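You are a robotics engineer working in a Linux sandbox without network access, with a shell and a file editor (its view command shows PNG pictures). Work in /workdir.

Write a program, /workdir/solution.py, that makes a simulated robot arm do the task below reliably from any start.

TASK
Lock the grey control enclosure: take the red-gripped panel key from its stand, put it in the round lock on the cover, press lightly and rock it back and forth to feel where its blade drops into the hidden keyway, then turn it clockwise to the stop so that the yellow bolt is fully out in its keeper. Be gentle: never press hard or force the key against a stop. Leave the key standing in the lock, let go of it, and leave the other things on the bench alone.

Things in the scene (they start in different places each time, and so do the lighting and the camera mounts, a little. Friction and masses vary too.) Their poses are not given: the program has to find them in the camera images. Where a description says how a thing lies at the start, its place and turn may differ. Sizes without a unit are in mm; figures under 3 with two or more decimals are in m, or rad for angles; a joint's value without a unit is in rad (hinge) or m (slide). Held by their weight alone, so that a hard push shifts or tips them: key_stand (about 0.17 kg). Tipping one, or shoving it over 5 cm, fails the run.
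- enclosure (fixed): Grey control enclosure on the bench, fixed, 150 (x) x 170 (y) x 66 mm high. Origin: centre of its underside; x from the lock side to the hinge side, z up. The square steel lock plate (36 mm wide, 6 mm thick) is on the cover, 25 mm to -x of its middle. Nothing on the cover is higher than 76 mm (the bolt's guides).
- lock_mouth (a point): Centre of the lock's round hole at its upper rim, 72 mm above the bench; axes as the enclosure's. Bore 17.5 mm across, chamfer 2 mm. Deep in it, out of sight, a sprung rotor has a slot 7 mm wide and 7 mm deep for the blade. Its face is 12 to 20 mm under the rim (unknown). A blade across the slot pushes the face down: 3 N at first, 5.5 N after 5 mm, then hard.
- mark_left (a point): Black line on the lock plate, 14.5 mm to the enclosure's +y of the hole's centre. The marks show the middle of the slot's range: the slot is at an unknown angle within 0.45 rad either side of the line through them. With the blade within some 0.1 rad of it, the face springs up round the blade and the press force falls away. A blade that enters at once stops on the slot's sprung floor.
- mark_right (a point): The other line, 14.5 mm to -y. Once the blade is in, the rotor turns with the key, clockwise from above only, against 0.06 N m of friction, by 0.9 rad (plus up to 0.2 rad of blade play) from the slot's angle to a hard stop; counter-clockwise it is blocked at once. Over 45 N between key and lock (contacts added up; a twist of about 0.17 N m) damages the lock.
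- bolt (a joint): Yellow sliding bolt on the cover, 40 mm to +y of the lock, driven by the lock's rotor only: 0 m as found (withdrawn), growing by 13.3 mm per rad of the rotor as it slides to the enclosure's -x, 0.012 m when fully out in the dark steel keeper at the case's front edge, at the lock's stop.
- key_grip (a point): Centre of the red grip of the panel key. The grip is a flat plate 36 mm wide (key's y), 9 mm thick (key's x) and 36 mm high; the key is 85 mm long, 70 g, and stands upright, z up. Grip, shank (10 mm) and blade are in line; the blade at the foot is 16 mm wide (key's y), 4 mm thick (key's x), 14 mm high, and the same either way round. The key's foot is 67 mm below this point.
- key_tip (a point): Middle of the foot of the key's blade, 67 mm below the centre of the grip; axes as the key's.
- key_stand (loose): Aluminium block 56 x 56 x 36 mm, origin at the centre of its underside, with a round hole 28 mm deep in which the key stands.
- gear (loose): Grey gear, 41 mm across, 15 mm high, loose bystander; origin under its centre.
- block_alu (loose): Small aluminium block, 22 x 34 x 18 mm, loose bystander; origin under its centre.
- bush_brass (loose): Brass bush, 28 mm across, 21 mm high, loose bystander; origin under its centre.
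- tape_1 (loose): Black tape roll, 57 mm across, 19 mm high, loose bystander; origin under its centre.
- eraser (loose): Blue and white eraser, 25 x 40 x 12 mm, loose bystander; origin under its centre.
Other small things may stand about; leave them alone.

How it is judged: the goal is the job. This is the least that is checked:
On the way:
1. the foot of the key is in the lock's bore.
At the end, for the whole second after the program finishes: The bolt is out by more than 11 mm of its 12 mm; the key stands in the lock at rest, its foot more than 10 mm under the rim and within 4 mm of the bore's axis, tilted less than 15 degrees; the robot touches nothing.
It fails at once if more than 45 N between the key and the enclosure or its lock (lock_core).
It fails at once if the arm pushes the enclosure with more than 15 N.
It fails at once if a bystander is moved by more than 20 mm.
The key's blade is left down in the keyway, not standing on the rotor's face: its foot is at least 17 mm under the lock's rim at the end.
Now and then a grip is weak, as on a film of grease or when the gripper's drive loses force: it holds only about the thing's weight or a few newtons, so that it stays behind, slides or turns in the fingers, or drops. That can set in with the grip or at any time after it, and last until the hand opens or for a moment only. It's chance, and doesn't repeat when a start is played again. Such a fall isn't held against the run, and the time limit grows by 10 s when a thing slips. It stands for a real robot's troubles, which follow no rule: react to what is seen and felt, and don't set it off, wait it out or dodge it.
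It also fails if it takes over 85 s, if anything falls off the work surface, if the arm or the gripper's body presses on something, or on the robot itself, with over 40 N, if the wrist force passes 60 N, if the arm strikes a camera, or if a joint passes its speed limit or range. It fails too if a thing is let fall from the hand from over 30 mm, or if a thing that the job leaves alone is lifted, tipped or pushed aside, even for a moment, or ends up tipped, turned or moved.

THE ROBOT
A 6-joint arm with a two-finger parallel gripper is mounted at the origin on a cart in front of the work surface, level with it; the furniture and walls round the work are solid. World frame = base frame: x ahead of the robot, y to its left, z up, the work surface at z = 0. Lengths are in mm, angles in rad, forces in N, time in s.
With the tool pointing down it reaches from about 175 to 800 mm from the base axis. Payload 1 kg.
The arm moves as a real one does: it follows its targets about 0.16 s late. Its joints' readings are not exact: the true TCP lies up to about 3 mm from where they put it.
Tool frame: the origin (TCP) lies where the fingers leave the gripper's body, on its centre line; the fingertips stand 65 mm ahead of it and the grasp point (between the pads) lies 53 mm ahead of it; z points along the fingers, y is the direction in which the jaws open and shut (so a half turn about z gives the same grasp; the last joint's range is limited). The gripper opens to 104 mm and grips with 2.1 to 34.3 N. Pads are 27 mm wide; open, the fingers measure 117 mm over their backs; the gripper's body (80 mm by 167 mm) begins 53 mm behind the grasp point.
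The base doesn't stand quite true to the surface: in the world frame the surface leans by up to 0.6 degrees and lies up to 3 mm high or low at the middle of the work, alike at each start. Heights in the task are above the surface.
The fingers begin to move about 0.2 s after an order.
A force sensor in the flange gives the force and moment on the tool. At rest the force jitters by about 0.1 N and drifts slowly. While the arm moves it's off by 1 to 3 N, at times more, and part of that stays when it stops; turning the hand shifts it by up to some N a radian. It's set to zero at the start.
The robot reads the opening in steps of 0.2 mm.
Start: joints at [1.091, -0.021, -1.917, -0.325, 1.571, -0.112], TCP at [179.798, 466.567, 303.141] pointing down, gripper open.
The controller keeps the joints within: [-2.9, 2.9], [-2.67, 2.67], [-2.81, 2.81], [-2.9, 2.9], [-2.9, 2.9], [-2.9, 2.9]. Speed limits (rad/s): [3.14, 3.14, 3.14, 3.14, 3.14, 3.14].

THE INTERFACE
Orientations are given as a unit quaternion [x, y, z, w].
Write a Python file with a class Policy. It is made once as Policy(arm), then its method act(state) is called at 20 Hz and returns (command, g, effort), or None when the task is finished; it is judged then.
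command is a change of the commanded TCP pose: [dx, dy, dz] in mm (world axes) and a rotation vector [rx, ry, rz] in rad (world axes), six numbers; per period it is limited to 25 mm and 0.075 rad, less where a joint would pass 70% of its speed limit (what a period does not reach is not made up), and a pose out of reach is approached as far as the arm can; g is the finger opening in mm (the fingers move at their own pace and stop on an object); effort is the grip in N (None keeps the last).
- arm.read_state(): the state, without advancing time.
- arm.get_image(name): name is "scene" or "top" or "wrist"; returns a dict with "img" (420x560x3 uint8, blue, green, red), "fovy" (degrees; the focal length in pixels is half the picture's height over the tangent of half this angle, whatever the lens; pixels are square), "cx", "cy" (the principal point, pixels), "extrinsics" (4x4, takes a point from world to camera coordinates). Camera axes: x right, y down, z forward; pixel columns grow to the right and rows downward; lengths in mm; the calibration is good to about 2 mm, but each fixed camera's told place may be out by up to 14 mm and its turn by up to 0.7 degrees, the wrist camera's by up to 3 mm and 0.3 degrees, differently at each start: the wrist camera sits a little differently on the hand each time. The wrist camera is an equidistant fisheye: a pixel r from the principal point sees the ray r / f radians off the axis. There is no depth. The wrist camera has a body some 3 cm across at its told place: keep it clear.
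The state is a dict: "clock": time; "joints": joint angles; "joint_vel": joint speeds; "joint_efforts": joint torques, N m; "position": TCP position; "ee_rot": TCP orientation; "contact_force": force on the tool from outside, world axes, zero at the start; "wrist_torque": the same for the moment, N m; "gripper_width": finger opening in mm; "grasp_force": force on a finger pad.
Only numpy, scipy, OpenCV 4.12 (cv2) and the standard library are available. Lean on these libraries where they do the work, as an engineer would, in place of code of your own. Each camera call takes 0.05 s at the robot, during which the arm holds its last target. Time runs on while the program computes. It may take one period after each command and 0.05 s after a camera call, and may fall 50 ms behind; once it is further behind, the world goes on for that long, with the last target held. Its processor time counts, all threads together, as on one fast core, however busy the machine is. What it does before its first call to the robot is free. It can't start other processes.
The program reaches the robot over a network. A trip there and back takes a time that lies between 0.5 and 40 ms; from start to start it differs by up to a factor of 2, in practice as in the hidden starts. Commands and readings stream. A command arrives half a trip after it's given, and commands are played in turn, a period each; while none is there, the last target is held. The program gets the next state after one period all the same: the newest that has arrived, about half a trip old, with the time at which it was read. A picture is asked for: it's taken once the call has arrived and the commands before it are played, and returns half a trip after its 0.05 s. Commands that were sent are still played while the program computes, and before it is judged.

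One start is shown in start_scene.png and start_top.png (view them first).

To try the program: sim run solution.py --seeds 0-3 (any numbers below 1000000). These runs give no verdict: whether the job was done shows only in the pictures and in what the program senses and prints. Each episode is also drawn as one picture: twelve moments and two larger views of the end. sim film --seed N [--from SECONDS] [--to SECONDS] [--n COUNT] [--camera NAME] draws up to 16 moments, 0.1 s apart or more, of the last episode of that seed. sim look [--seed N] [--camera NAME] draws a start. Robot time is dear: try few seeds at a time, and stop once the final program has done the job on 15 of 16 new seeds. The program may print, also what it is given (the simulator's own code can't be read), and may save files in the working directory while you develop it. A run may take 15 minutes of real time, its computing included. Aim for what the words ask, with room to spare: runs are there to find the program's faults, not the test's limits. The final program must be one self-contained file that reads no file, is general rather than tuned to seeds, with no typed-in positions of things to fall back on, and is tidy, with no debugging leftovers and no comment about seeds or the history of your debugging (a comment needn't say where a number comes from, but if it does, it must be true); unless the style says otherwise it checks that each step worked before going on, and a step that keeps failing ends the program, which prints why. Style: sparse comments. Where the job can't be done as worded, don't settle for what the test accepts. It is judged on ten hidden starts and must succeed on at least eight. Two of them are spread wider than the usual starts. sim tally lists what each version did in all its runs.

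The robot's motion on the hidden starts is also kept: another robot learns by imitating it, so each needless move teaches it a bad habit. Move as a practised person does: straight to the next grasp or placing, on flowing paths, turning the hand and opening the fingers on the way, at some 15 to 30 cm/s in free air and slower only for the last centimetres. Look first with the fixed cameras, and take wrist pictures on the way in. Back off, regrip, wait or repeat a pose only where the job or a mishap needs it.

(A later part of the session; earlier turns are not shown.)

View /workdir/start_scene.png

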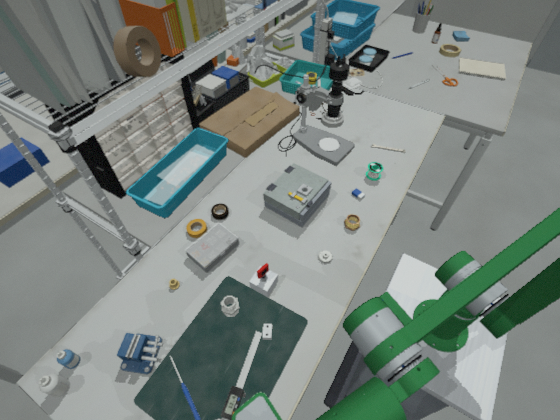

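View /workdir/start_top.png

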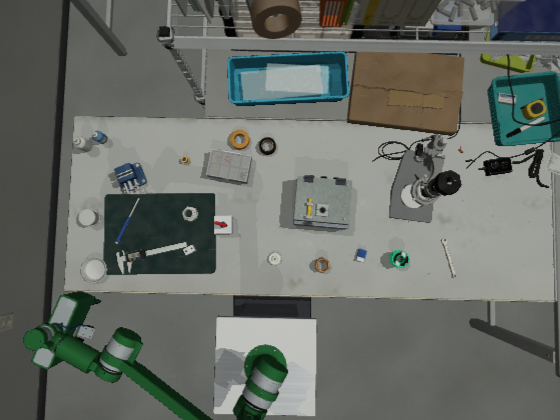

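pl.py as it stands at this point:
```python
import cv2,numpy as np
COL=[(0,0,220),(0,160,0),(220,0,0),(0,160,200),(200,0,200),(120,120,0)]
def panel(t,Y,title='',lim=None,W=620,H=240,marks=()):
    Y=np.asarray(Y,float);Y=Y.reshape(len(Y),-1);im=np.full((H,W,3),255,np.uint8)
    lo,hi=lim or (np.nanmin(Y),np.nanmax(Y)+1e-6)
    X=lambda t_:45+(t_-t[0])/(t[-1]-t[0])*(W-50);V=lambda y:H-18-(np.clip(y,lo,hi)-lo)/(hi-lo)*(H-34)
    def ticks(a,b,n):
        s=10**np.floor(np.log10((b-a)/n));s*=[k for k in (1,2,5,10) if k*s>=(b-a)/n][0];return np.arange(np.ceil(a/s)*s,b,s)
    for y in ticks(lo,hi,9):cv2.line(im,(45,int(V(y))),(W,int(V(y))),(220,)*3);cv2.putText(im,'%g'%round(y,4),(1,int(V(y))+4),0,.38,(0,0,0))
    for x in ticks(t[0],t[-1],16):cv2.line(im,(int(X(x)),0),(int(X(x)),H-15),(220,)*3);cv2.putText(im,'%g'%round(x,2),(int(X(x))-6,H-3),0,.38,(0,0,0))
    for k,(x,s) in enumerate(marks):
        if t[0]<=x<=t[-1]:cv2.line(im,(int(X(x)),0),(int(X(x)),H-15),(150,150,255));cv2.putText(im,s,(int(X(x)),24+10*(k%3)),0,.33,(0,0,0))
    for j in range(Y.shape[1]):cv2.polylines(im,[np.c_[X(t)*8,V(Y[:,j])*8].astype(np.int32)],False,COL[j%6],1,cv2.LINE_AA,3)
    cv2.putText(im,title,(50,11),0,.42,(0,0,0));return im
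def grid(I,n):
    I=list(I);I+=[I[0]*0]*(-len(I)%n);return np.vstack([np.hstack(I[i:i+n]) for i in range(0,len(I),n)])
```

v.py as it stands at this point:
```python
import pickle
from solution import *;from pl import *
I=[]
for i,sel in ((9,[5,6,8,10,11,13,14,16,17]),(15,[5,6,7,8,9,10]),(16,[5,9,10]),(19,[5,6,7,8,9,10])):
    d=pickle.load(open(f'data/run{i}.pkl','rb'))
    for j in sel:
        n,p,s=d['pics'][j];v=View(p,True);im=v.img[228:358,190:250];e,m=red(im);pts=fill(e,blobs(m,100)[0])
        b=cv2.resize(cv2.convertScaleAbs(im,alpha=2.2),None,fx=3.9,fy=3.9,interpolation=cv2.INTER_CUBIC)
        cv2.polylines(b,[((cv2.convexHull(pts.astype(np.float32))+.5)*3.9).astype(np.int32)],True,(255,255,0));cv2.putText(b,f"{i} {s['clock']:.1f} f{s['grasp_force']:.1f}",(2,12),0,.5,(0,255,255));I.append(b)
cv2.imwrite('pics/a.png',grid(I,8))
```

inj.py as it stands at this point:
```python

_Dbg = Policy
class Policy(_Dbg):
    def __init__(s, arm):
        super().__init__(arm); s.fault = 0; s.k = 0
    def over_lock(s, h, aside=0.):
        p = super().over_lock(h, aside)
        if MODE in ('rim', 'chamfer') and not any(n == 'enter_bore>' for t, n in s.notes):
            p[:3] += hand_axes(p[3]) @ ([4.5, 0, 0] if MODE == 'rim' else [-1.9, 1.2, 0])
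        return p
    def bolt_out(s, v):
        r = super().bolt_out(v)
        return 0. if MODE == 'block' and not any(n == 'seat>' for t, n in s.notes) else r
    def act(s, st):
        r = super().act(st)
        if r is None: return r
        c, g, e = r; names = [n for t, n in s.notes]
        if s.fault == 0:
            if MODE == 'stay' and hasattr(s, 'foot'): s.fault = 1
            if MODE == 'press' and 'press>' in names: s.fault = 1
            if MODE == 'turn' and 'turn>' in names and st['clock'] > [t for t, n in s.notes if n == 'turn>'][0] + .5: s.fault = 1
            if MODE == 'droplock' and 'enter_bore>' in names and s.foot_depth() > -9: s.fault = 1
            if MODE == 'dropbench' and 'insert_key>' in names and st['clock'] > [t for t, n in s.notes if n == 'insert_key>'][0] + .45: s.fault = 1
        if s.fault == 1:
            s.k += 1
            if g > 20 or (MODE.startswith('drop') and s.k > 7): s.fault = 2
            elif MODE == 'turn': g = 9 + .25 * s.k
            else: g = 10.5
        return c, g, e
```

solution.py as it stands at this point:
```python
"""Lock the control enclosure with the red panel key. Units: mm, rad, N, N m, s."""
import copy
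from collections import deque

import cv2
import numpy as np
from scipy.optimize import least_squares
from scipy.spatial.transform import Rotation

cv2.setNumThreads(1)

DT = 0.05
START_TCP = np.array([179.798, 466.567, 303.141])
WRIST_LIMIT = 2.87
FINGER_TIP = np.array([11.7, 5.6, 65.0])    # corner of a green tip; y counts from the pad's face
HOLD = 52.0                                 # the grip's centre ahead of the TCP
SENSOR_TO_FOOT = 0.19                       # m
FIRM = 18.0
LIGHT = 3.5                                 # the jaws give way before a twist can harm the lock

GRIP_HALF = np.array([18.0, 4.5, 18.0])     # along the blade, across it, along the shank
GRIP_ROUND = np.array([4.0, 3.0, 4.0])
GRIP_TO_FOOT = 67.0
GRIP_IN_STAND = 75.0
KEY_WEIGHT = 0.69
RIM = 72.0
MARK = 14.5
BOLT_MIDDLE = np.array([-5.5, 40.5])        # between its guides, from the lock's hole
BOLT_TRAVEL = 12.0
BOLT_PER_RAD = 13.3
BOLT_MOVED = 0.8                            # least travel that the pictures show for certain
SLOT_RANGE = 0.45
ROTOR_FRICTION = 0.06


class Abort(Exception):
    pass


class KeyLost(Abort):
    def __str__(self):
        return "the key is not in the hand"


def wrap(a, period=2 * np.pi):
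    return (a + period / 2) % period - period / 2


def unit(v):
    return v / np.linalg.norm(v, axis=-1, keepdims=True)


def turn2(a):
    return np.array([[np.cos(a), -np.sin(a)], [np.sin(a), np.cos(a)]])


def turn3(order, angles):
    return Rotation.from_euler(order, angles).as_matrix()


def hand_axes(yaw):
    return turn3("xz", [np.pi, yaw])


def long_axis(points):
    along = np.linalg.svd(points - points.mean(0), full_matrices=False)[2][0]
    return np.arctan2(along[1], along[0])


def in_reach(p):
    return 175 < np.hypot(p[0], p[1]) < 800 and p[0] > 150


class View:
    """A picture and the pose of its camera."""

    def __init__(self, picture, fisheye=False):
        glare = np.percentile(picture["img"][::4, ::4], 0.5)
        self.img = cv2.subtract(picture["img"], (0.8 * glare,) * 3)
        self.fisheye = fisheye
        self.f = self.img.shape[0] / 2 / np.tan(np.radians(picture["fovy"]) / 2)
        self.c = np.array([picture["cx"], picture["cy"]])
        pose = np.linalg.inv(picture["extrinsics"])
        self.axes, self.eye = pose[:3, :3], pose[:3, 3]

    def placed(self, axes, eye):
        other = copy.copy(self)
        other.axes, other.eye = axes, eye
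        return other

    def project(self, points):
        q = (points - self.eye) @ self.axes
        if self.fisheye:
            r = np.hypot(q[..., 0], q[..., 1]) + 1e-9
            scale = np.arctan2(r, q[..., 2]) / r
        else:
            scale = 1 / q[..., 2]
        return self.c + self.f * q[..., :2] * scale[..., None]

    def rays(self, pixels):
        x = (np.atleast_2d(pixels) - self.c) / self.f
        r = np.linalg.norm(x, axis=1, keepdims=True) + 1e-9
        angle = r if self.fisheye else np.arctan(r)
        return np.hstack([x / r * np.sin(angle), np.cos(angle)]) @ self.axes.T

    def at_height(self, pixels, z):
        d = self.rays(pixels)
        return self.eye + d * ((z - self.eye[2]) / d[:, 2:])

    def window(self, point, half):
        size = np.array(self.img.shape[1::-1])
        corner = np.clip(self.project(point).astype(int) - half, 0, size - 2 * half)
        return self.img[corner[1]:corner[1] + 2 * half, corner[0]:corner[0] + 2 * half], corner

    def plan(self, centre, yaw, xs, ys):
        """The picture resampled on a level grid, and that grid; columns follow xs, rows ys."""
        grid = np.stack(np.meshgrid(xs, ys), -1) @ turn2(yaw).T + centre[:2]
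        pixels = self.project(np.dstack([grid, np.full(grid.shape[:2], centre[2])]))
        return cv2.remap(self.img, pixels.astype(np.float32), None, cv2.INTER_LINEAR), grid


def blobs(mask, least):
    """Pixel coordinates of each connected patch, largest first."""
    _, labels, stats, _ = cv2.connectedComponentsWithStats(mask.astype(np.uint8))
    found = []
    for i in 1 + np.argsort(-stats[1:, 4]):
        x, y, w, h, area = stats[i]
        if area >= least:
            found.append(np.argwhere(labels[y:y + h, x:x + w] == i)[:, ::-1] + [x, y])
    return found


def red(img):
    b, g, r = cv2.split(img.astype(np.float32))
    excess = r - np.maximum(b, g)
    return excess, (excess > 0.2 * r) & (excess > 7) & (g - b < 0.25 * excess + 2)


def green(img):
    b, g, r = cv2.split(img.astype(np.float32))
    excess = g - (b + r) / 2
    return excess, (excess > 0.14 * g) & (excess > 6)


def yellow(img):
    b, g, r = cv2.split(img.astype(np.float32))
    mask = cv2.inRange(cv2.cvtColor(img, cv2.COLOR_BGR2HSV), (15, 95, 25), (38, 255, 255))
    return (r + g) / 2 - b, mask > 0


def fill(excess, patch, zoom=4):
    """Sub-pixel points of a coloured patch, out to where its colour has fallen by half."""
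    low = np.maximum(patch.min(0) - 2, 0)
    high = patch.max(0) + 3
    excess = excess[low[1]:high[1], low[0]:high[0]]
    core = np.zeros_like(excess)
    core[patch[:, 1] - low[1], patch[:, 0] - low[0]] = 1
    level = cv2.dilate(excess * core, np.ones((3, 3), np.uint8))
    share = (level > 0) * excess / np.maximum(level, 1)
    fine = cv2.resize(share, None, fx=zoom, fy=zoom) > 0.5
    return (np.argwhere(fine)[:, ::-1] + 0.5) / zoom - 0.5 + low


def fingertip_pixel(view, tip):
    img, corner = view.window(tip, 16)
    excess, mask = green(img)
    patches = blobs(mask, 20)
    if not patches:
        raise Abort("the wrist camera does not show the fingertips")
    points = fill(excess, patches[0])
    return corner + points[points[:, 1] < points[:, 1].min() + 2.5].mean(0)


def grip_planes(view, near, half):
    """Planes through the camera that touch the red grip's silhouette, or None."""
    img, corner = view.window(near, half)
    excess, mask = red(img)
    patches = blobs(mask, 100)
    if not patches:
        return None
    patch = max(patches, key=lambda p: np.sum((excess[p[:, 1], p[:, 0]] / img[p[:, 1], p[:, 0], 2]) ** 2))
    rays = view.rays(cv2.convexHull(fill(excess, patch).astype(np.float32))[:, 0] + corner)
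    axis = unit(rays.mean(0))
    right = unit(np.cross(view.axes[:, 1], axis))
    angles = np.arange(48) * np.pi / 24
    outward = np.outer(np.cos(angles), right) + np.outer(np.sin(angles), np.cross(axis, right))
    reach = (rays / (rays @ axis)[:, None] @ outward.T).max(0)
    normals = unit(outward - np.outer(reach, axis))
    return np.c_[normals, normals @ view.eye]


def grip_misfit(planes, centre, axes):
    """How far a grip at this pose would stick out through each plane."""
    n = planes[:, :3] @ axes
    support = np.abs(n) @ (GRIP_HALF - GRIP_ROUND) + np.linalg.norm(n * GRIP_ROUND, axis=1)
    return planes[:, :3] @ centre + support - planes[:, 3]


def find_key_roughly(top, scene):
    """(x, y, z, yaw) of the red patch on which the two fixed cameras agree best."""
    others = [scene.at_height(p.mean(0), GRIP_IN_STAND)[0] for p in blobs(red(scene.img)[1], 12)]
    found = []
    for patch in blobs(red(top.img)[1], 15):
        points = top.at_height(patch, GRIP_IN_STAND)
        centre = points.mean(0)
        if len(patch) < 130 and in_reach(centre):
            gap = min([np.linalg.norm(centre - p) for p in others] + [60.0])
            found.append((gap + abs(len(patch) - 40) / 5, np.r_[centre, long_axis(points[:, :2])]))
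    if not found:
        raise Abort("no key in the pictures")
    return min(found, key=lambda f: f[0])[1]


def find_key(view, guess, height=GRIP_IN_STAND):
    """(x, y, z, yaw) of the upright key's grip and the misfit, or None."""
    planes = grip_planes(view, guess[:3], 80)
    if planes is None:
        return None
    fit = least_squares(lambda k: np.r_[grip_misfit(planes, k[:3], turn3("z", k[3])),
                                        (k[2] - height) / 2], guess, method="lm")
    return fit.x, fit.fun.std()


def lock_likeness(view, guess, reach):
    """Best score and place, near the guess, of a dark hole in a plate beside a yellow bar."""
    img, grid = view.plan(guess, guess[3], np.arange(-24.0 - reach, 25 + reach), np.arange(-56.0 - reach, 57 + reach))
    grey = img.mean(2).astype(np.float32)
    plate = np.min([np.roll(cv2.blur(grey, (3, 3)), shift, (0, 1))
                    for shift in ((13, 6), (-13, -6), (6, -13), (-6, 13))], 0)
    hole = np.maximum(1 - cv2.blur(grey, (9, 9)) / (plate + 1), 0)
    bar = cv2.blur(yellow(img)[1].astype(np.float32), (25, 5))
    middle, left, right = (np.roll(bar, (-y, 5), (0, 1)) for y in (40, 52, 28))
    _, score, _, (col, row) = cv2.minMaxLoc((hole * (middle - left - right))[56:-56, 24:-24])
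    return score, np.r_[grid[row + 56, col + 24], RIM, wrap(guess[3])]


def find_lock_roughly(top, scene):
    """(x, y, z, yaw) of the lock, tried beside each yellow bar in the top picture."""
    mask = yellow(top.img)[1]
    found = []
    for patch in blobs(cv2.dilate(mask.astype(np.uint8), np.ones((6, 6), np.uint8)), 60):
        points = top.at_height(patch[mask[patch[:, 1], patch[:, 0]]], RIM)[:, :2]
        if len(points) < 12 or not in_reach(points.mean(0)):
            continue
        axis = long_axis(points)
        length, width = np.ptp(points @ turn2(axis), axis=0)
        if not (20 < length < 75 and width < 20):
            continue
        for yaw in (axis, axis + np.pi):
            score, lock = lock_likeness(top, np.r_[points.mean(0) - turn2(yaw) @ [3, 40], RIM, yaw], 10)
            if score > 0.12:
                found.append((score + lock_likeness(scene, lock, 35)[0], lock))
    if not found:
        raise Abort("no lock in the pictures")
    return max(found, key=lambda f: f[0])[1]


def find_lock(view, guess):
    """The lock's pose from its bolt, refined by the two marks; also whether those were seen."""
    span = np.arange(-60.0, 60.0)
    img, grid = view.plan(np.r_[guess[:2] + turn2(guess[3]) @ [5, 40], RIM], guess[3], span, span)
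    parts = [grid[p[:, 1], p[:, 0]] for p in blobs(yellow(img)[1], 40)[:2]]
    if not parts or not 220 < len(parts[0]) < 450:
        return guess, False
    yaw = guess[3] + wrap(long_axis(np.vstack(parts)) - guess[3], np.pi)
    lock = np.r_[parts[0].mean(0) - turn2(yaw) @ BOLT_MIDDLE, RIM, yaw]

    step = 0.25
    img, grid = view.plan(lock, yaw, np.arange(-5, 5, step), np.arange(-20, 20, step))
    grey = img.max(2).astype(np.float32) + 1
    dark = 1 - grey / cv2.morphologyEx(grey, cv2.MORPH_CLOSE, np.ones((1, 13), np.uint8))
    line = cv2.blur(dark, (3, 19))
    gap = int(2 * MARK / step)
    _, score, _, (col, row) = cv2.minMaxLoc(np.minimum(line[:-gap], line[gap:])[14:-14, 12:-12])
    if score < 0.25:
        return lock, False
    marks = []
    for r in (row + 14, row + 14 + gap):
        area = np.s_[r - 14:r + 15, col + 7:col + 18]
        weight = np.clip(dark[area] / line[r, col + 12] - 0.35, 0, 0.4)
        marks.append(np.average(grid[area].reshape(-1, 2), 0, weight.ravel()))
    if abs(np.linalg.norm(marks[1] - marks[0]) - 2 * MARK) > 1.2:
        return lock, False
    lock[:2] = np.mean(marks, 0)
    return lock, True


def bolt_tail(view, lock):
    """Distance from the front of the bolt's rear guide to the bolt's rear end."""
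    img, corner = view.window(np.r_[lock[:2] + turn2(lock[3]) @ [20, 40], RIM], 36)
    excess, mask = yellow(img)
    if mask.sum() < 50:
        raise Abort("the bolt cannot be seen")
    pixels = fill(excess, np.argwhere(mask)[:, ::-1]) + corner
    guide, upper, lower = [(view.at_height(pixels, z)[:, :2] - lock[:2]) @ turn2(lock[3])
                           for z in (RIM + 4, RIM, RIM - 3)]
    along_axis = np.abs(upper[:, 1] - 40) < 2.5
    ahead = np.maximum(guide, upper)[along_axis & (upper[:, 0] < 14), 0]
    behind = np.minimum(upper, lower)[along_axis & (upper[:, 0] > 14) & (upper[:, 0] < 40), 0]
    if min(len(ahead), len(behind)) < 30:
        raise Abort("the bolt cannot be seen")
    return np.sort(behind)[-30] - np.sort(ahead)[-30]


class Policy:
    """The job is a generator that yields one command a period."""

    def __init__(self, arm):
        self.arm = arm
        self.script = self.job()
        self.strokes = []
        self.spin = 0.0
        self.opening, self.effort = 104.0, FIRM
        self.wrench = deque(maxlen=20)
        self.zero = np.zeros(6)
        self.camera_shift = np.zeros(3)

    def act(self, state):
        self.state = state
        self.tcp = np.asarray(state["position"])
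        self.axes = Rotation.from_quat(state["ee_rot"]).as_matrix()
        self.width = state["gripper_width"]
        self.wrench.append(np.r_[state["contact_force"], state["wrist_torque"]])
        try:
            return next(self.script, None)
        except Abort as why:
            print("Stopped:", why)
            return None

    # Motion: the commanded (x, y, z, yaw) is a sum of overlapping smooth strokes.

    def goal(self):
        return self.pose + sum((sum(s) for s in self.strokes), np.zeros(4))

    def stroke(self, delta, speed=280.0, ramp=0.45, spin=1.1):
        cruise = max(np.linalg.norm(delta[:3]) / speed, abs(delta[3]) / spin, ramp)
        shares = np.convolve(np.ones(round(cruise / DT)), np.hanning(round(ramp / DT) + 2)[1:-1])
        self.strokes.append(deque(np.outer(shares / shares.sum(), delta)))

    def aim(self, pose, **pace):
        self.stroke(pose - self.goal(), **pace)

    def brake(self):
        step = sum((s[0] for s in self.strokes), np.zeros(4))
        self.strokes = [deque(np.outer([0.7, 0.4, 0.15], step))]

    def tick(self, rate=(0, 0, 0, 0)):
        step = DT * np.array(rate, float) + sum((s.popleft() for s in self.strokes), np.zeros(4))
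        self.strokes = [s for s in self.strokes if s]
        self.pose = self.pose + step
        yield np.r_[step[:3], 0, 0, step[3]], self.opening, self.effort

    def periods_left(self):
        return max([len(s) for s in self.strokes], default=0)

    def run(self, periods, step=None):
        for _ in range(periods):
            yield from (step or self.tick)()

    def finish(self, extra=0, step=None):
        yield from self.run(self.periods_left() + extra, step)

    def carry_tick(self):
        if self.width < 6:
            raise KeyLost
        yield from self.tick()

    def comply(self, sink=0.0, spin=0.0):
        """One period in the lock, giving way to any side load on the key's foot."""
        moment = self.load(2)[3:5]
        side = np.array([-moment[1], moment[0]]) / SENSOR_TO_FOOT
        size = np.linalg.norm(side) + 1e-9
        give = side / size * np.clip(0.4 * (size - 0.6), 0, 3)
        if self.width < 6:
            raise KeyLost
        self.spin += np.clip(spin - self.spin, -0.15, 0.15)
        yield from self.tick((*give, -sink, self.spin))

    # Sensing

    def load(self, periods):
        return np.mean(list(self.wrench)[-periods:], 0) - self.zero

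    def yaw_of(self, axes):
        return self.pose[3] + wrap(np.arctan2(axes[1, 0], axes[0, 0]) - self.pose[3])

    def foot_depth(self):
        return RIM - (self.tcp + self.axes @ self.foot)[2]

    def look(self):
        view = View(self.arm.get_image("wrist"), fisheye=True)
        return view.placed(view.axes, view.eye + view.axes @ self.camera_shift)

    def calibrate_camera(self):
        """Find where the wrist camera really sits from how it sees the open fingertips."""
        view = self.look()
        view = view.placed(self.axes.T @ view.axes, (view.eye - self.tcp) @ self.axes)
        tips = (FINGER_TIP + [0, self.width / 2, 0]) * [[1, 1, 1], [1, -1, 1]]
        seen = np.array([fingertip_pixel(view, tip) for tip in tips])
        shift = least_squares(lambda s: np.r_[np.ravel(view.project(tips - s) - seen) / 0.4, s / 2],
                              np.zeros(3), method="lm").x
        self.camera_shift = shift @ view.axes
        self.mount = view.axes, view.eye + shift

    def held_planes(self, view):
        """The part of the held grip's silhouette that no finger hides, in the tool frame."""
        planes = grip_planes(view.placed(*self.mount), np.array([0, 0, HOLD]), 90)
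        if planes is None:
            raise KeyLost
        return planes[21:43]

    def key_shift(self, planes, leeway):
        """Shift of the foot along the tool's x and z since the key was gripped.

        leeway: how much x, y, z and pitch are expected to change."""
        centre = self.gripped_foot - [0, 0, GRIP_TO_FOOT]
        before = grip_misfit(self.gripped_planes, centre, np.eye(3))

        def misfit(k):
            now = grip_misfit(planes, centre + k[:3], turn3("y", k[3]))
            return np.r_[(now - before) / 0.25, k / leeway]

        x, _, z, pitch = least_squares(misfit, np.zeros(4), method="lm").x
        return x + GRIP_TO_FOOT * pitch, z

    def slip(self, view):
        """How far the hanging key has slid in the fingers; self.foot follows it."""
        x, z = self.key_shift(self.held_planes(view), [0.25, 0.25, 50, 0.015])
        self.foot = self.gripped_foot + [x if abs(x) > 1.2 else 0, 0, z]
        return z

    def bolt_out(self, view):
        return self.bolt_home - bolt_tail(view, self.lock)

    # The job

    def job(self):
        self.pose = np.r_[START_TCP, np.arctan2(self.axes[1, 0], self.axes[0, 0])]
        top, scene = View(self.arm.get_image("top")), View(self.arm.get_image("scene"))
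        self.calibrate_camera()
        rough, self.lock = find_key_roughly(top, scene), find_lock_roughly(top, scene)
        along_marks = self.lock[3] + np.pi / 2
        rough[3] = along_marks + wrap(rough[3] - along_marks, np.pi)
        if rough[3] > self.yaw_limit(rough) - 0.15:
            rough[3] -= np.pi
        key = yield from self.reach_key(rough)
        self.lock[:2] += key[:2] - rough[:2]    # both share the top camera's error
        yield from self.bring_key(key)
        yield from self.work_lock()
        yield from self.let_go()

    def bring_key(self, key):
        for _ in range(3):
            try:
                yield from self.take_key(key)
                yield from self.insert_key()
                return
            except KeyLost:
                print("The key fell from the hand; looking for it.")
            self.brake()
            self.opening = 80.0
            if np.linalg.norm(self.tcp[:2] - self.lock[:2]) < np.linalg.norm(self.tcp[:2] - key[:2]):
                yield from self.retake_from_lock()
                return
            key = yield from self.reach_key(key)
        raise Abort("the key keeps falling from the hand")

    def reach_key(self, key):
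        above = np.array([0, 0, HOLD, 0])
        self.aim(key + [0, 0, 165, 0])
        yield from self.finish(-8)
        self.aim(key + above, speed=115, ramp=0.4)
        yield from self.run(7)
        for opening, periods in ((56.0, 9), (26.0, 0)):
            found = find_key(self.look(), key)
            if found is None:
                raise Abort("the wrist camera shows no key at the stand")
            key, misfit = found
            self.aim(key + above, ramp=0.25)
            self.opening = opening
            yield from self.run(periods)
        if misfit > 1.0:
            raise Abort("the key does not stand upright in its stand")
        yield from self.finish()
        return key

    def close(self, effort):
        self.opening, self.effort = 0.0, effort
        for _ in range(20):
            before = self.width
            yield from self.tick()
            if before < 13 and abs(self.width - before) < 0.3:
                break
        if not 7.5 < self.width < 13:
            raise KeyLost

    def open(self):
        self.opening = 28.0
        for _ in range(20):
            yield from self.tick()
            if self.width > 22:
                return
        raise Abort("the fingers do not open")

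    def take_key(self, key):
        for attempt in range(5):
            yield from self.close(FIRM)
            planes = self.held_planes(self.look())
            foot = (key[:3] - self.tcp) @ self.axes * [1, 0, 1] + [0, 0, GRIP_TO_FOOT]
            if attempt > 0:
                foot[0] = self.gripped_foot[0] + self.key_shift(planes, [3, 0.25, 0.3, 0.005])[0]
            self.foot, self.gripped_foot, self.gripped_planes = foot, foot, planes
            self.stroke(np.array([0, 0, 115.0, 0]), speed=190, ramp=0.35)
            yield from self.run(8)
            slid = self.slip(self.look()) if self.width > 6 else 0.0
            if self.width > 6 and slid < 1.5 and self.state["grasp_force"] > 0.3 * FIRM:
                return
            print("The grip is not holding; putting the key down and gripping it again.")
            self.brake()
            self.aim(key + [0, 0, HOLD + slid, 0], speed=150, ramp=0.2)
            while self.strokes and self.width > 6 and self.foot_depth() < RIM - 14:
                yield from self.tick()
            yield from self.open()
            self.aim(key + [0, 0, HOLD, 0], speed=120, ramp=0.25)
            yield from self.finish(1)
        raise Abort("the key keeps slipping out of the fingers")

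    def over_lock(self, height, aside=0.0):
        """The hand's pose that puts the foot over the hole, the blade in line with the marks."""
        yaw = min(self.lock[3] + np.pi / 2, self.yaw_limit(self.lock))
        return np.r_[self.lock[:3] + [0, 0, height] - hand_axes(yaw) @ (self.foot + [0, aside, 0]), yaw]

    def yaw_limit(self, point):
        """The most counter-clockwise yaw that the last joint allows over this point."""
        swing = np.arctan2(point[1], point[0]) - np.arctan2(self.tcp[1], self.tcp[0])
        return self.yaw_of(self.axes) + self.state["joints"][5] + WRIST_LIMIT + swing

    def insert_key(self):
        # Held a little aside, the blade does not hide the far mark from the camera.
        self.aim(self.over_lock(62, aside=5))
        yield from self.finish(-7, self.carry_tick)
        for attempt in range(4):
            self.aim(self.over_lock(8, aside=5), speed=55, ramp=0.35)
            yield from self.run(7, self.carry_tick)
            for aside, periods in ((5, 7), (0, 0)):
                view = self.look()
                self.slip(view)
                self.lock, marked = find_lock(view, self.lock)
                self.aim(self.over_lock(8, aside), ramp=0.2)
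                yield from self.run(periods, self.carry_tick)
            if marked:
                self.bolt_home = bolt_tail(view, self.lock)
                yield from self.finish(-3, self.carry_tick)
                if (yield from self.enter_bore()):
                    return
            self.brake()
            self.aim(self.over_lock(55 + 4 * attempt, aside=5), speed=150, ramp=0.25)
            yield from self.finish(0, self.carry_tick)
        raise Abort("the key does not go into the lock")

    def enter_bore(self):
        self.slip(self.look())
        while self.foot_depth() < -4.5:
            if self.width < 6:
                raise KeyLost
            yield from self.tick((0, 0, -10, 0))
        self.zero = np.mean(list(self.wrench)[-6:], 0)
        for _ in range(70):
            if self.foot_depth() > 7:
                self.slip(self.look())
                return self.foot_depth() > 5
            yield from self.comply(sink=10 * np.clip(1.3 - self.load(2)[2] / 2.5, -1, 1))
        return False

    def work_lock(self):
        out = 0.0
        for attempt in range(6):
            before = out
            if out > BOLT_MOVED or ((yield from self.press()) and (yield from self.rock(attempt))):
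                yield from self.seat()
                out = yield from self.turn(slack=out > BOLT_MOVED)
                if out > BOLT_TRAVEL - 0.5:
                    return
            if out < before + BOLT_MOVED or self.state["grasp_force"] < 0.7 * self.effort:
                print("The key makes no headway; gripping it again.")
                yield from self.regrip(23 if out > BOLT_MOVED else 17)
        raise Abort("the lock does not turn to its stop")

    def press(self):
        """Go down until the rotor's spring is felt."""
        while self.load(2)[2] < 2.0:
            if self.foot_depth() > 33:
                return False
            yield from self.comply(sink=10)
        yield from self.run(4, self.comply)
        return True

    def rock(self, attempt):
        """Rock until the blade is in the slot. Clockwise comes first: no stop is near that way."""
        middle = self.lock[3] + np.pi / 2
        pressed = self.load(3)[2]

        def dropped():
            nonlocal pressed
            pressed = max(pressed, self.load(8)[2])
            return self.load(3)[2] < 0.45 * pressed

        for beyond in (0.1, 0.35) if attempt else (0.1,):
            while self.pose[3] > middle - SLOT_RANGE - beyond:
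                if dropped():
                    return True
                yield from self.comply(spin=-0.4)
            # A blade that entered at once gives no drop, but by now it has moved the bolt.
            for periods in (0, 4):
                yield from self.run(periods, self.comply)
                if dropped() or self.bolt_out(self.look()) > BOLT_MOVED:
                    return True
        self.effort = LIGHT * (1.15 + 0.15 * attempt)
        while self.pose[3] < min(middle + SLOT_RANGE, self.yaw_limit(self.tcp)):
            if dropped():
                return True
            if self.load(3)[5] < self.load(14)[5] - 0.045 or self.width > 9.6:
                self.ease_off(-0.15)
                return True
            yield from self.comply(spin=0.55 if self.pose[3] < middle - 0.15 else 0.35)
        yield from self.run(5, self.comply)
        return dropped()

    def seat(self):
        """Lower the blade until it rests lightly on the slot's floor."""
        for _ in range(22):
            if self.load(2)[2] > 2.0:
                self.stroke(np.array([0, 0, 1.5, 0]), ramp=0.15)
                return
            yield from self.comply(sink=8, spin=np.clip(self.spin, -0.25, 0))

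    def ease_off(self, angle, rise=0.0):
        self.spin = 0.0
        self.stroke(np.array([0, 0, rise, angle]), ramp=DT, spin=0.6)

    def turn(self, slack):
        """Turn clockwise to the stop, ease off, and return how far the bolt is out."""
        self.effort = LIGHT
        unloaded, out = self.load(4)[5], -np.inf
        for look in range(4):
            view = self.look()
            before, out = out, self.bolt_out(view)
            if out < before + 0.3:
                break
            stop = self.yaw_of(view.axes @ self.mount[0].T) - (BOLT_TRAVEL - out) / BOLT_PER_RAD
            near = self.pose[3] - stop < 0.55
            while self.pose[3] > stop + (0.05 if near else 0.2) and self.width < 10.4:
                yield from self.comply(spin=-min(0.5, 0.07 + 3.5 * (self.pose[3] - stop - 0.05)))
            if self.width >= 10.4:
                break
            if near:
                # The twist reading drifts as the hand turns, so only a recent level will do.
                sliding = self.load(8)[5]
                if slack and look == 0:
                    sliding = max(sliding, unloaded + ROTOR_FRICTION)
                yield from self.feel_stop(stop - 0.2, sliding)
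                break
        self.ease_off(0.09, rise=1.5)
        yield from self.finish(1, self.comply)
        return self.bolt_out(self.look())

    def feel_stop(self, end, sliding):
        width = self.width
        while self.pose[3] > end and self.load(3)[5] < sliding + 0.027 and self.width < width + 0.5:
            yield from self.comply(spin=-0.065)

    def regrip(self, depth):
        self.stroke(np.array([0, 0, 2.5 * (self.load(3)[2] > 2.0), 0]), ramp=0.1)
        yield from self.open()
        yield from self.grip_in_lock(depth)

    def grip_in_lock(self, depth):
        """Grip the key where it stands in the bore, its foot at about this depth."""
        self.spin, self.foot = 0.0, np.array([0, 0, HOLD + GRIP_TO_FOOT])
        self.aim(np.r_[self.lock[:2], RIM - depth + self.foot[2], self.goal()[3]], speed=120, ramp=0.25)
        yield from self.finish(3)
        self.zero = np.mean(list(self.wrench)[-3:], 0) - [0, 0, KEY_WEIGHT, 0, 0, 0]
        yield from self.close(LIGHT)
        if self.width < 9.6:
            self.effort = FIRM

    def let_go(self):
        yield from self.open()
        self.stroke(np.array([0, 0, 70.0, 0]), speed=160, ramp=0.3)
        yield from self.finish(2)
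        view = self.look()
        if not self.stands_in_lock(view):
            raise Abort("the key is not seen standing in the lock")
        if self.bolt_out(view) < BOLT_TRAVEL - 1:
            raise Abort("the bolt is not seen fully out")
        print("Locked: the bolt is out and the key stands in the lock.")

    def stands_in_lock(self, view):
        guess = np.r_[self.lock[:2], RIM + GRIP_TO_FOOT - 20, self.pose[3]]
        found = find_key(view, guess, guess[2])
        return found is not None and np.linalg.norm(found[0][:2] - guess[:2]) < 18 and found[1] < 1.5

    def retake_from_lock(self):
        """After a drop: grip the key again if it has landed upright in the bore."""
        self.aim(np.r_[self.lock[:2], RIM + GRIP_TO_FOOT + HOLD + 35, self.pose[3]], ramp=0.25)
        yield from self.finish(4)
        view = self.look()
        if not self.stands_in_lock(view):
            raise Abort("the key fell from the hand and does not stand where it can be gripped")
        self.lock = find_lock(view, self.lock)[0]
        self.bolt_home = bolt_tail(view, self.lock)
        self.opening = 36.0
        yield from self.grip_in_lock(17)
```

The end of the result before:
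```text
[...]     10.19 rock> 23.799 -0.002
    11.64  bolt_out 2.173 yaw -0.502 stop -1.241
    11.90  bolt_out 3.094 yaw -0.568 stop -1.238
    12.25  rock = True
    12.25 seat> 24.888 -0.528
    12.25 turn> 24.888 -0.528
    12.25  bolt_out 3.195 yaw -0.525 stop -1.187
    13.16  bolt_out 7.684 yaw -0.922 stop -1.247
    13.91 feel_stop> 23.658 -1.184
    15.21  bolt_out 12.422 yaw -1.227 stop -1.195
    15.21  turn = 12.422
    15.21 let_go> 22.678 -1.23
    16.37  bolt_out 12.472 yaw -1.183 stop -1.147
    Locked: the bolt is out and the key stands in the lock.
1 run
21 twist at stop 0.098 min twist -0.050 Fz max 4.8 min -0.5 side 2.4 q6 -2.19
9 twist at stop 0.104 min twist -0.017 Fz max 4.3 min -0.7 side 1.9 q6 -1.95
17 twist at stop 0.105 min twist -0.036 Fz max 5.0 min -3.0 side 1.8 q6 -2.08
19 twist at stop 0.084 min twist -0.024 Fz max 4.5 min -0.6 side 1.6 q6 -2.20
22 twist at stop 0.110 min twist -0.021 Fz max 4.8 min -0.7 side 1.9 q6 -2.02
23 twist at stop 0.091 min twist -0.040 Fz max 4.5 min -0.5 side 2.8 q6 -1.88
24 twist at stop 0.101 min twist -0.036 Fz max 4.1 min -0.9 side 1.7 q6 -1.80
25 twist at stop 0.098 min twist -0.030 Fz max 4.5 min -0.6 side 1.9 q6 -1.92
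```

```bash
cd /workdir; cat > v.py <<'E'
import pickle
from solution import *;from pl import *
import solution as S
np.set_printoptions(precision=2,suppress=True,linewidth=220)
LUT=(255*(np.arange(256)/255)**2.2).astype(np.float32)
red0=S.red;I=[]
for i in list(range(9,26))+list(range(30,36)):
    d=pickle.load(open(f'data/run{i}.pkl','rb'));L=d['log'];N=d['notes'];T=lambda n:[a for a,b in N if b==n]
    n,p,s=d['pics'][4];v=View(p,True);v.eye=v.eye+v.axes@d['shift'];M=Rotation.from_quat(s['ee_rot']).as_matrix();g=np.r_[s['position'][:2],75,np.arctan2(M[1,0],M[0,0])]
    S.red=red0;a=find_key(v,g)
    def redl(img):
        b,g_,r=cv2.split(LUT[np.clip(img.astype(int)+int(.8*np.percentile(p['img'][::4,::4],.5)),0,255)]);return 4*(r-np.maximum(b,g_)),red0(img)[1]
    S.red=redl;b=find_key(v,g)
    Q=[s for s in L if T('enter_bore>')[0]+1.15<s['clock']<T('press>')[0]+.3];W=np.array([np.r_[s['contact_force'],s['wrist_torque']]-s['zero'] for s in Q]);M=Rotation.from_quat(Q[0]['ee_rot']).as_matrix()
    side=np.c_[-W[:,4],W[:,3],0*W[:,0]]/.19@M
    print(i,a[0][:3],'%.2f'%a[1],'lin',(b[0]-a[0])[:3]@M,'%.2f %.2f'%(b[0][2],b[1]),'side',side[np.linalg.norm(side,axis=1).argmax()][:2],'Fz %.1f'%W[:,2].max(),'moved',((Q[-1]['pose']-Q[0]['pose'])[:3]@M)[:2],'shift',d['shift'])
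    if i in(25,30,31,32,33,35):
        I+=[cv2.resize(p['img'][170:300,200:280],None,fx=3.8,fy=3.8,interpolation=cv2.INTER_CUBIC)]
        pp=[q for n,q,s in d['pics'] if s['clock']<=T('press>')[0]][-1];I+=[cv2.resize(cv2.convertScaleAbs(pp['img'][195:260,215:255],alpha=1.6),None,fx=7.6,fy=7.6,interpolation=cv2.INTER_CUBIC)]
cv2.imwrite('pics/a.png',grid(I[::2]+I[1::2],6))
E
python3 v.py
```

View /workdir/pics/a.png

```text
9 [426.97  68.17  74.22] 0.13 lin [ 0.58  0.29 -1.51] 75.73 0.16 side [0.38 0.06] Fz 0.2 moved [-0. -0.] shift [-2.54 -0.72  0.1 ]
10 [457.49 120.37  73.01] 0.19 lin [ 0.74  0.29 -1.75] 74.76 0.08 side [-0.21  0.13] Fz 1.3 moved [-0. -0.] shift [ 0.8  -1.85 -2.47]
11 [421.88 117.09  71.94] 0.30 lin [ 0.46  0.6  -1.31] 73.25 0.25 side [-0.16  0.  ] Fz 0.4 moved [-0. -0.] shift [-2.4  -2.56 -2.25]
12 [467.62  65.45  72.3 ] 0.26 lin [ 0.59  0.93 -2.32] 74.62 0.16 side [0.06 0.46] Fz 0.1 moved [-0. -0.] shift [-1.01 -0.28  1.58]
13 [451.01  97.55  73.65] 0.13 lin [ 0.38  0.22 -1.18] 74.84 0.09 side [ 0.12 -0.02] Fz 0.5 moved [-0. -0.] shift [-2.93 -1.03  0.74]
14 [497.88  93.76  74.19] 0.12 lin [ 0.16 -0.03 -0.05] 74.23 0.13 side [-0.07 -0.14] Fz 0.2 moved [-0. -0.] shift [-1.86 -2.01 -0.29]
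15 [526.35 136.03  71.88] 0.26 lin [ 0.69  0.21 -1.68] 73.57 0.16 side [0.01 0.18] Fz 0.7 moved [-0. -0.] shift [ 1.62 -0.79  1.24]
16 [428.9  125.96  73.69] 0.15 lin [ 0.32 -0.13 -0.66] 74.35 0.15 side [-0.18  0.07] Fz 0.8 moved [-0. -0.] shift [-0.78 -2.59  0.29]
17 [526.33  39.88  73.3 ] 0.17 lin [ 0.77  0.29 -2.19] 75.49 0.17 side [0.1  0.44] Fz 1.5 moved [-0. -0.] shift [-0.86  0.79  1.12]
18 [502.1  119.51  72.09] 0.24 lin [ 0.88  0.13 -2.56] 74.65 0.11 side [-0.01  0.13] Fz 0.2 moved [-0. -0.] shift [-1.8  -2.93  0.9 ]
19 [494.68  99.44  73.02] 0.17 lin [ 0.52 -0.08 -1.27] 74.28 0.11 side [-0.06  0.12] Fz 0.3 moved [-0. -0.] shift [ 0.32 -1.32 -0.71]
20 [412.19 106.96  74.1 ] 0.10 lin [ 0.53  0.16 -1.12] 75.22 0.12 side [0.27 0.02] Fz 0.3 moved [-0. -0.] shift [-1.38 -0.85  0.4 ]
21 [536.36  17.47  73.65] 0.21 lin [ 1.11 -0.44 -2.25] 75.90 0.15 side [-0.01  0.16] Fz 0.8 moved [-0. -0.] shift [-1.46 -0.05  0.15]
22 [435.62  82.21  72.78] 0.21 lin [ 0.71  0.45 -1.64] 74.43 0.12 side [-0.21 -0.04] Fz 0.8 moved [-0. -0.] shift [-1.77 -1.49 -1.57]
23 [650.37 292.82  71.58] 0.30 lin [ 0.53  0.34 -0.81] 72.38 0.28 side [ 0.32 -0.09] Fz 0.6 moved [-0. -0.] shift [-1.7  -1.92  1.47]
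24 [474.9   94.68  71.96] 0.28 lin [ 0.86  0.5  -2.39] 74.35 0.14 side [0.11 0.15] Fz 0.4 moved [-0. -0.] shift [ 1.18  1.78 -0.8 ]
25 [431.83  86.08  72.9 ] 0.19 lin [ 0.93 -0.38 -1.66] 74.57 0.15 side [-0.08 -0.13] Fz 0.5 moved [-0. -0.] shift [ 0.55 -2.01 -0.32]
30 [494.64 131.61  71.04] 0.35 lin [ 0.61  0.61 -1.72] 72.76 0.21 side [ 0.11 -0.14] Fz 1.0 moved [-0. -0.] shift [-1.27 -1.78 -2.18]
31 [586.48 256.89  72.89] 0.21 lin [ 0.58  0.01 -0.96] 73.85 0.19 side [-0.87  1.35] Fz 6.3 moved [ 0.02 -0.03] shift [-3.82  1.15 -0.86]
32 [455.7  116.59  70.07] 0.42 lin [ 1.03  0.11 -2.06] 72.13 0.25 side [-1.12 -0.09] Fz 4.3 moved [-0.02 -0.  ] shift [-0.84 -0.77  1.02]
33 [505.74 118.65  71.55] 0.29 lin [ 0.89  0.32 -1.79] 73.33 0.21 side [-1.36  2.12] Fz 4.5 moved [-0.23 -0.  ] shift [-1.3   2.13  0.01]
34 [463.1  136.63  72.89] 0.21 lin [ 0.37  0.53 -1.22] 74.12 0.19 side [ 1.22 -1.9 ] Fz 7.1 moved [-4.71  0.04] shift [-0.05 -2.37 -0.95]
35 [505.99  68.65  72.64] 0.20 lin [ 1.15  0.46 -2.19] 74.83 0.17 side [ 0.48 -1.88] Fz 6.4 moved [ 1.89 -1.39] shift [-1.7  -1.86 -3.33]
```

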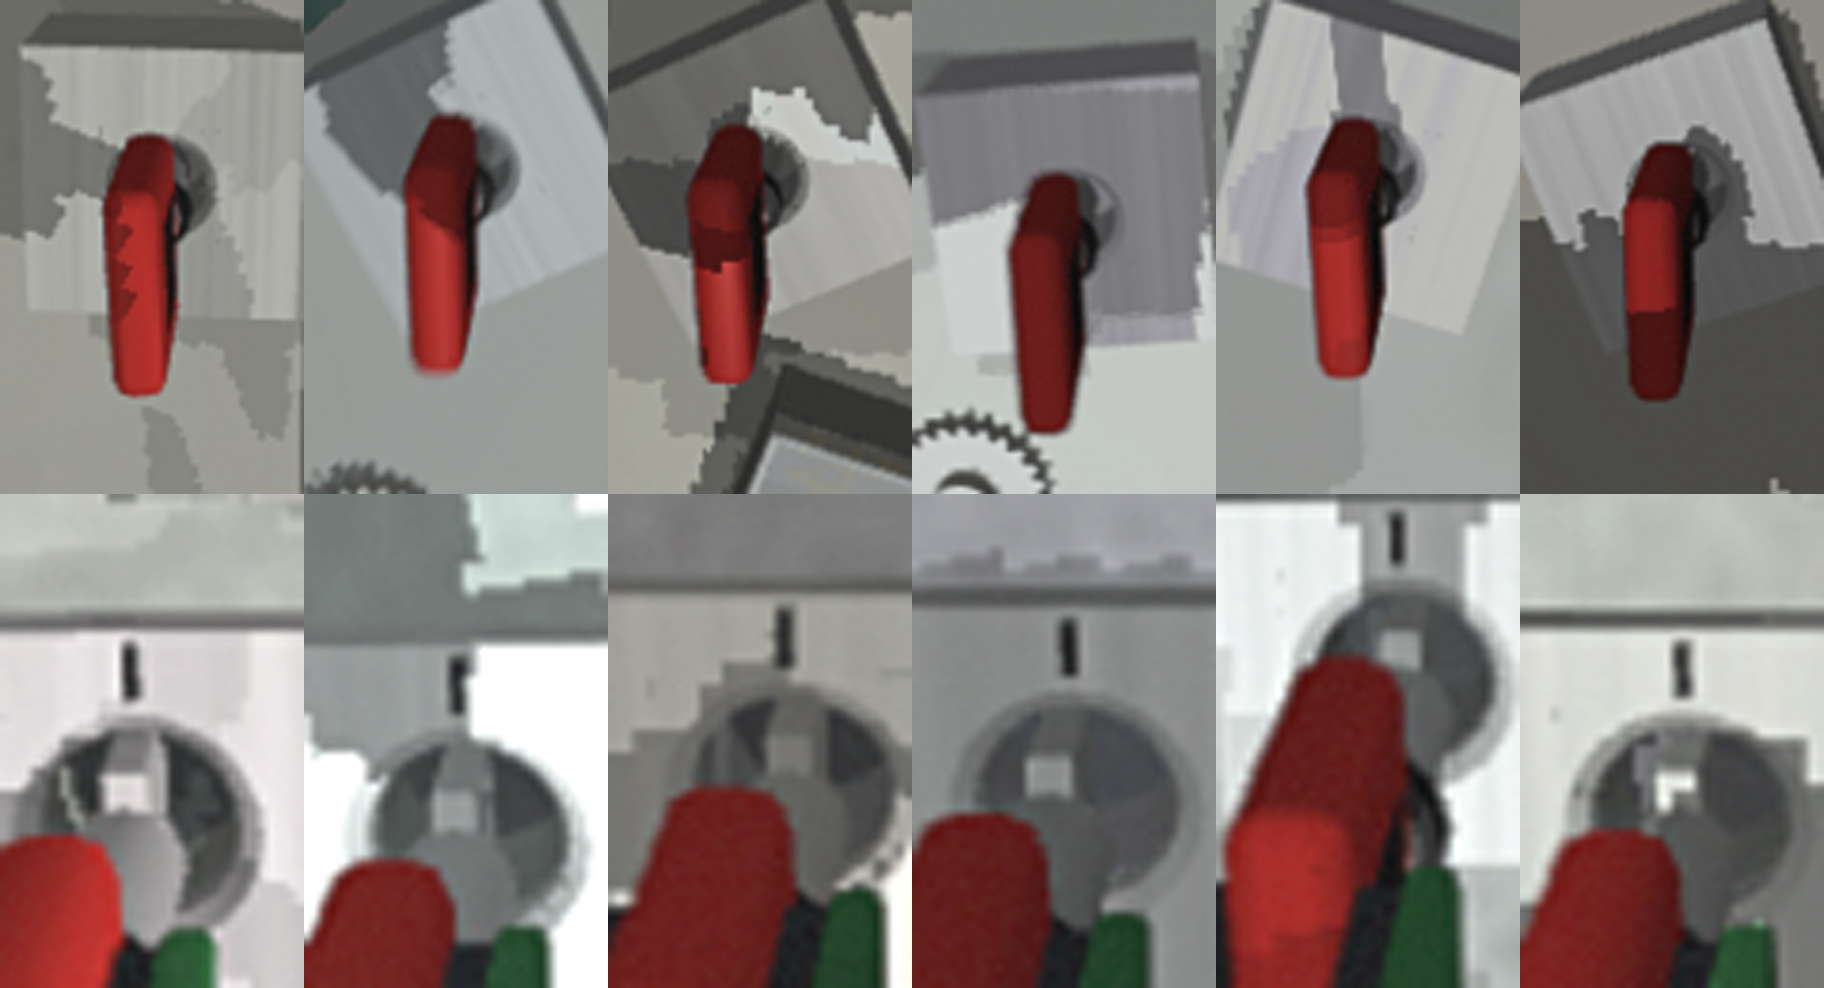

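```bash
cd /workdir; cat > v.py <<'E'
import pickle,re
src=open('solution.py').read().replace("    lock[:2] = np.mean(marks, 0)\n","    lock[:2] = np.mean(marks, 0);lock[2]=view.eye[2]-(view.eye[2]-RIM)*29/np.linalg.norm(marks[1]-marks[0])\n")
exec(src)
np.set_printoptions(precision=1,suppress=True,linewidth=220)
LUT=(255*(np.arange(256)/255)**2.2).astype(np.float32)
red0=red;A=[]
for i in list(range(9,26))+list(range(30,36)):
    d=pickle.load(open(f'data/run{i}.pkl','rb'));L=d['log'];N=d['notes'];T=lambda n:[a for a,b in N if b==n]
    def V(p):
        v=View(p,True);v.eye=v.eye+v.axes@d['shift'];return v
    n,p,s=d['pics'][4];M=Rotation.from_quat(s['ee_rot']).as_matrix();g=np.r_[s['position'][:2],75,np.arctan2(M[1,0],M[0,0])]
    def red(img):
        b,g_,r=cv2.split(LUT[np.clip(img.astype(int)+int(.8*np.percentile(p['img'][::4,::4],.5)),0,255)]);return 4*(r-np.maximum(b,g_)),red0(img)[1]
    k=find_key(V(p),g)[0]
    s=[s for s in L if s['clock']>=T('press>')[0]][0];g=np.r_[s['position'][:2],72,s['pose'][3]-np.pi/2]
    P=[(V(p),s) for n,p,s in d['pics'] if s['clock']>T('insert_key>')[0]]
    z=[find_lock(v,g.copy()) for v,s in P]
    z=np.array([a[2] if b else np.nan for a,b in z]);print(i,k[:3],g[:2],z);A.append(np.r_[k[2],z[:2],np.nanmedian(z[-4:-1])])
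A=np.array(A);print(np.nanmean(A,0),np.nanstd(A,0));np.set_printoptions(precision=2);print(np.ma.corrcoef(np.ma.masked_invalid(A.T)))
E
python3 v.py 2>/dev/null
```

```text
9 [427.4  68.7  75.7] [ 507.4 -246.7] [75.1 73.4  nan  nan  nan 74.9 73.5 74.4]
10 [457.7 121.1  74.8] [ 484.1 -275.6] [80.7 75.3  nan  nan 64.3  nan 73.5 74.3 74. ]
11 [422.4 117.7  73.2] [ 584.9 -292.1] [75.3 74.6  nan 69.3 67.2  nan 73.7 72.2 73.9]
12 [468.4  66.3  74.6] [ 586.2 -205.8] [74.  72.1  nan 64.5 64.9  nan 70.7  nan 73.  73.6]
13 [451.3  97.9  74.8] [ 452.4 -101.9] [74.2 72.8  nan 64.4 73.6  nan  nan  nan 78.2 73. ]
14 [497.9  93.9  74.2] [454.2 -62.3] [74.1 76.4  nan  nan 65.1  nan 73.9 72.5 72.2]
15 [526.6 136.7  73.6] [447.2 -80. ] [73.6 72.3  nan  nan  nan  nan 71.8  nan 74.2]
16 [428.8 126.3  74.4] [460.8 -71.3] [75.3 74.5  nan  nan  nan  nan  nan  nan 75.9 73.2]
17 [526.7  40.6  75.5] [ 420.1 -209.8] [77.9 75.5  nan  nan  nan  nan 74.6 75.5]
18 [502.5 120.3  74.6] [427.  -48.6] [74.6 71.2  nan 64.  68.   nan  nan 72.5 72.4]
19 [494.5  99.9  74.3] [ 467.  -184.9] [73.3 73.4  nan  nan  nan  nan 74.  73.7 72.8]
20 [412.3 107.5  75.2] [ 439.  -108.1] [72.9 74.6  nan  nan  nan  nan  nan  nan  nan 73.4]
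21 [535.9  18.6  75.9] [ 508.9 -195.9] [74.2 75.6  nan  nan  nan  nan  nan 72.5 73.6 72.1]
22 [436.2  82.8  74.4] [ 490.1 -169.8] [76.3 74.2  nan  nan  nan  nan  nan  nan 75.4 74. ]
23 [650.7 293.4  72.4] [551.  -94.9] [74.3 73.   nan  nan  nan 77.2 71.8 71.7 71. ]
24 [475.5  95.5  74.3] [436.2 -68.6] [74.2 73.7  nan  nan  nan 71.6 69.1 72. ]
25 [431.5  87.   74.6] [ 530.1 -115.2] [72.9 74.   nan 64.6  nan 78.4 72.4  nan 72.4 72.7]
30 [495.3 132.1  72.8] [ 500.6 -218.3] [75.6 74.4  nan 63.9  nan  nan 74.  73.3 73.9]
31 [586.5 257.5  73.8] [ 497.5 -285.5] [77.3 77.8  nan 65.6  nan  nan  nan  nan 78.6 78.1 74.7 75.8 74.4]
32 [456.  117.6  72.1] [ 615.9 -170.5] [74.3 72.3  nan 65.1  nan  nan 75.  73.5 72.5 70.4]
33 [506.1 119.5  73.3] [ 426.2 -190.1] [74.5 73.1  nan 73.3 73.7  nan  nan  nan  nan 73.7 76.4]
34 [463.6 137.   74.1] [ 449.1 -168.5] [76.  73.7  nan 79.4 74.5  nan 64.   nan 73.1 73.8 73.7]
35 [506.4  69.8  74.8] [ 632.9 -162.8] [73.7 76.3  nan 72.5 73.7 75.  64.2  nan 73.3  nan 70.6]
[74.2 75.  74.1 73.6] [1.  1.7 1.5 1.7]
[[1.0000000000000002 0.0724742455614157 0.25537426794002804 0.20100267546491973]
 [0.0724742455614157 1.0 0.37289827326082614 0.3259816986089866]
 [0.25537426794002804 0.37289827326082614 1.0 0.27097296222277545]
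 [0.20100267546491973 0.3259816986089866 0.27097296222277545 0.9999999999999999]]
```

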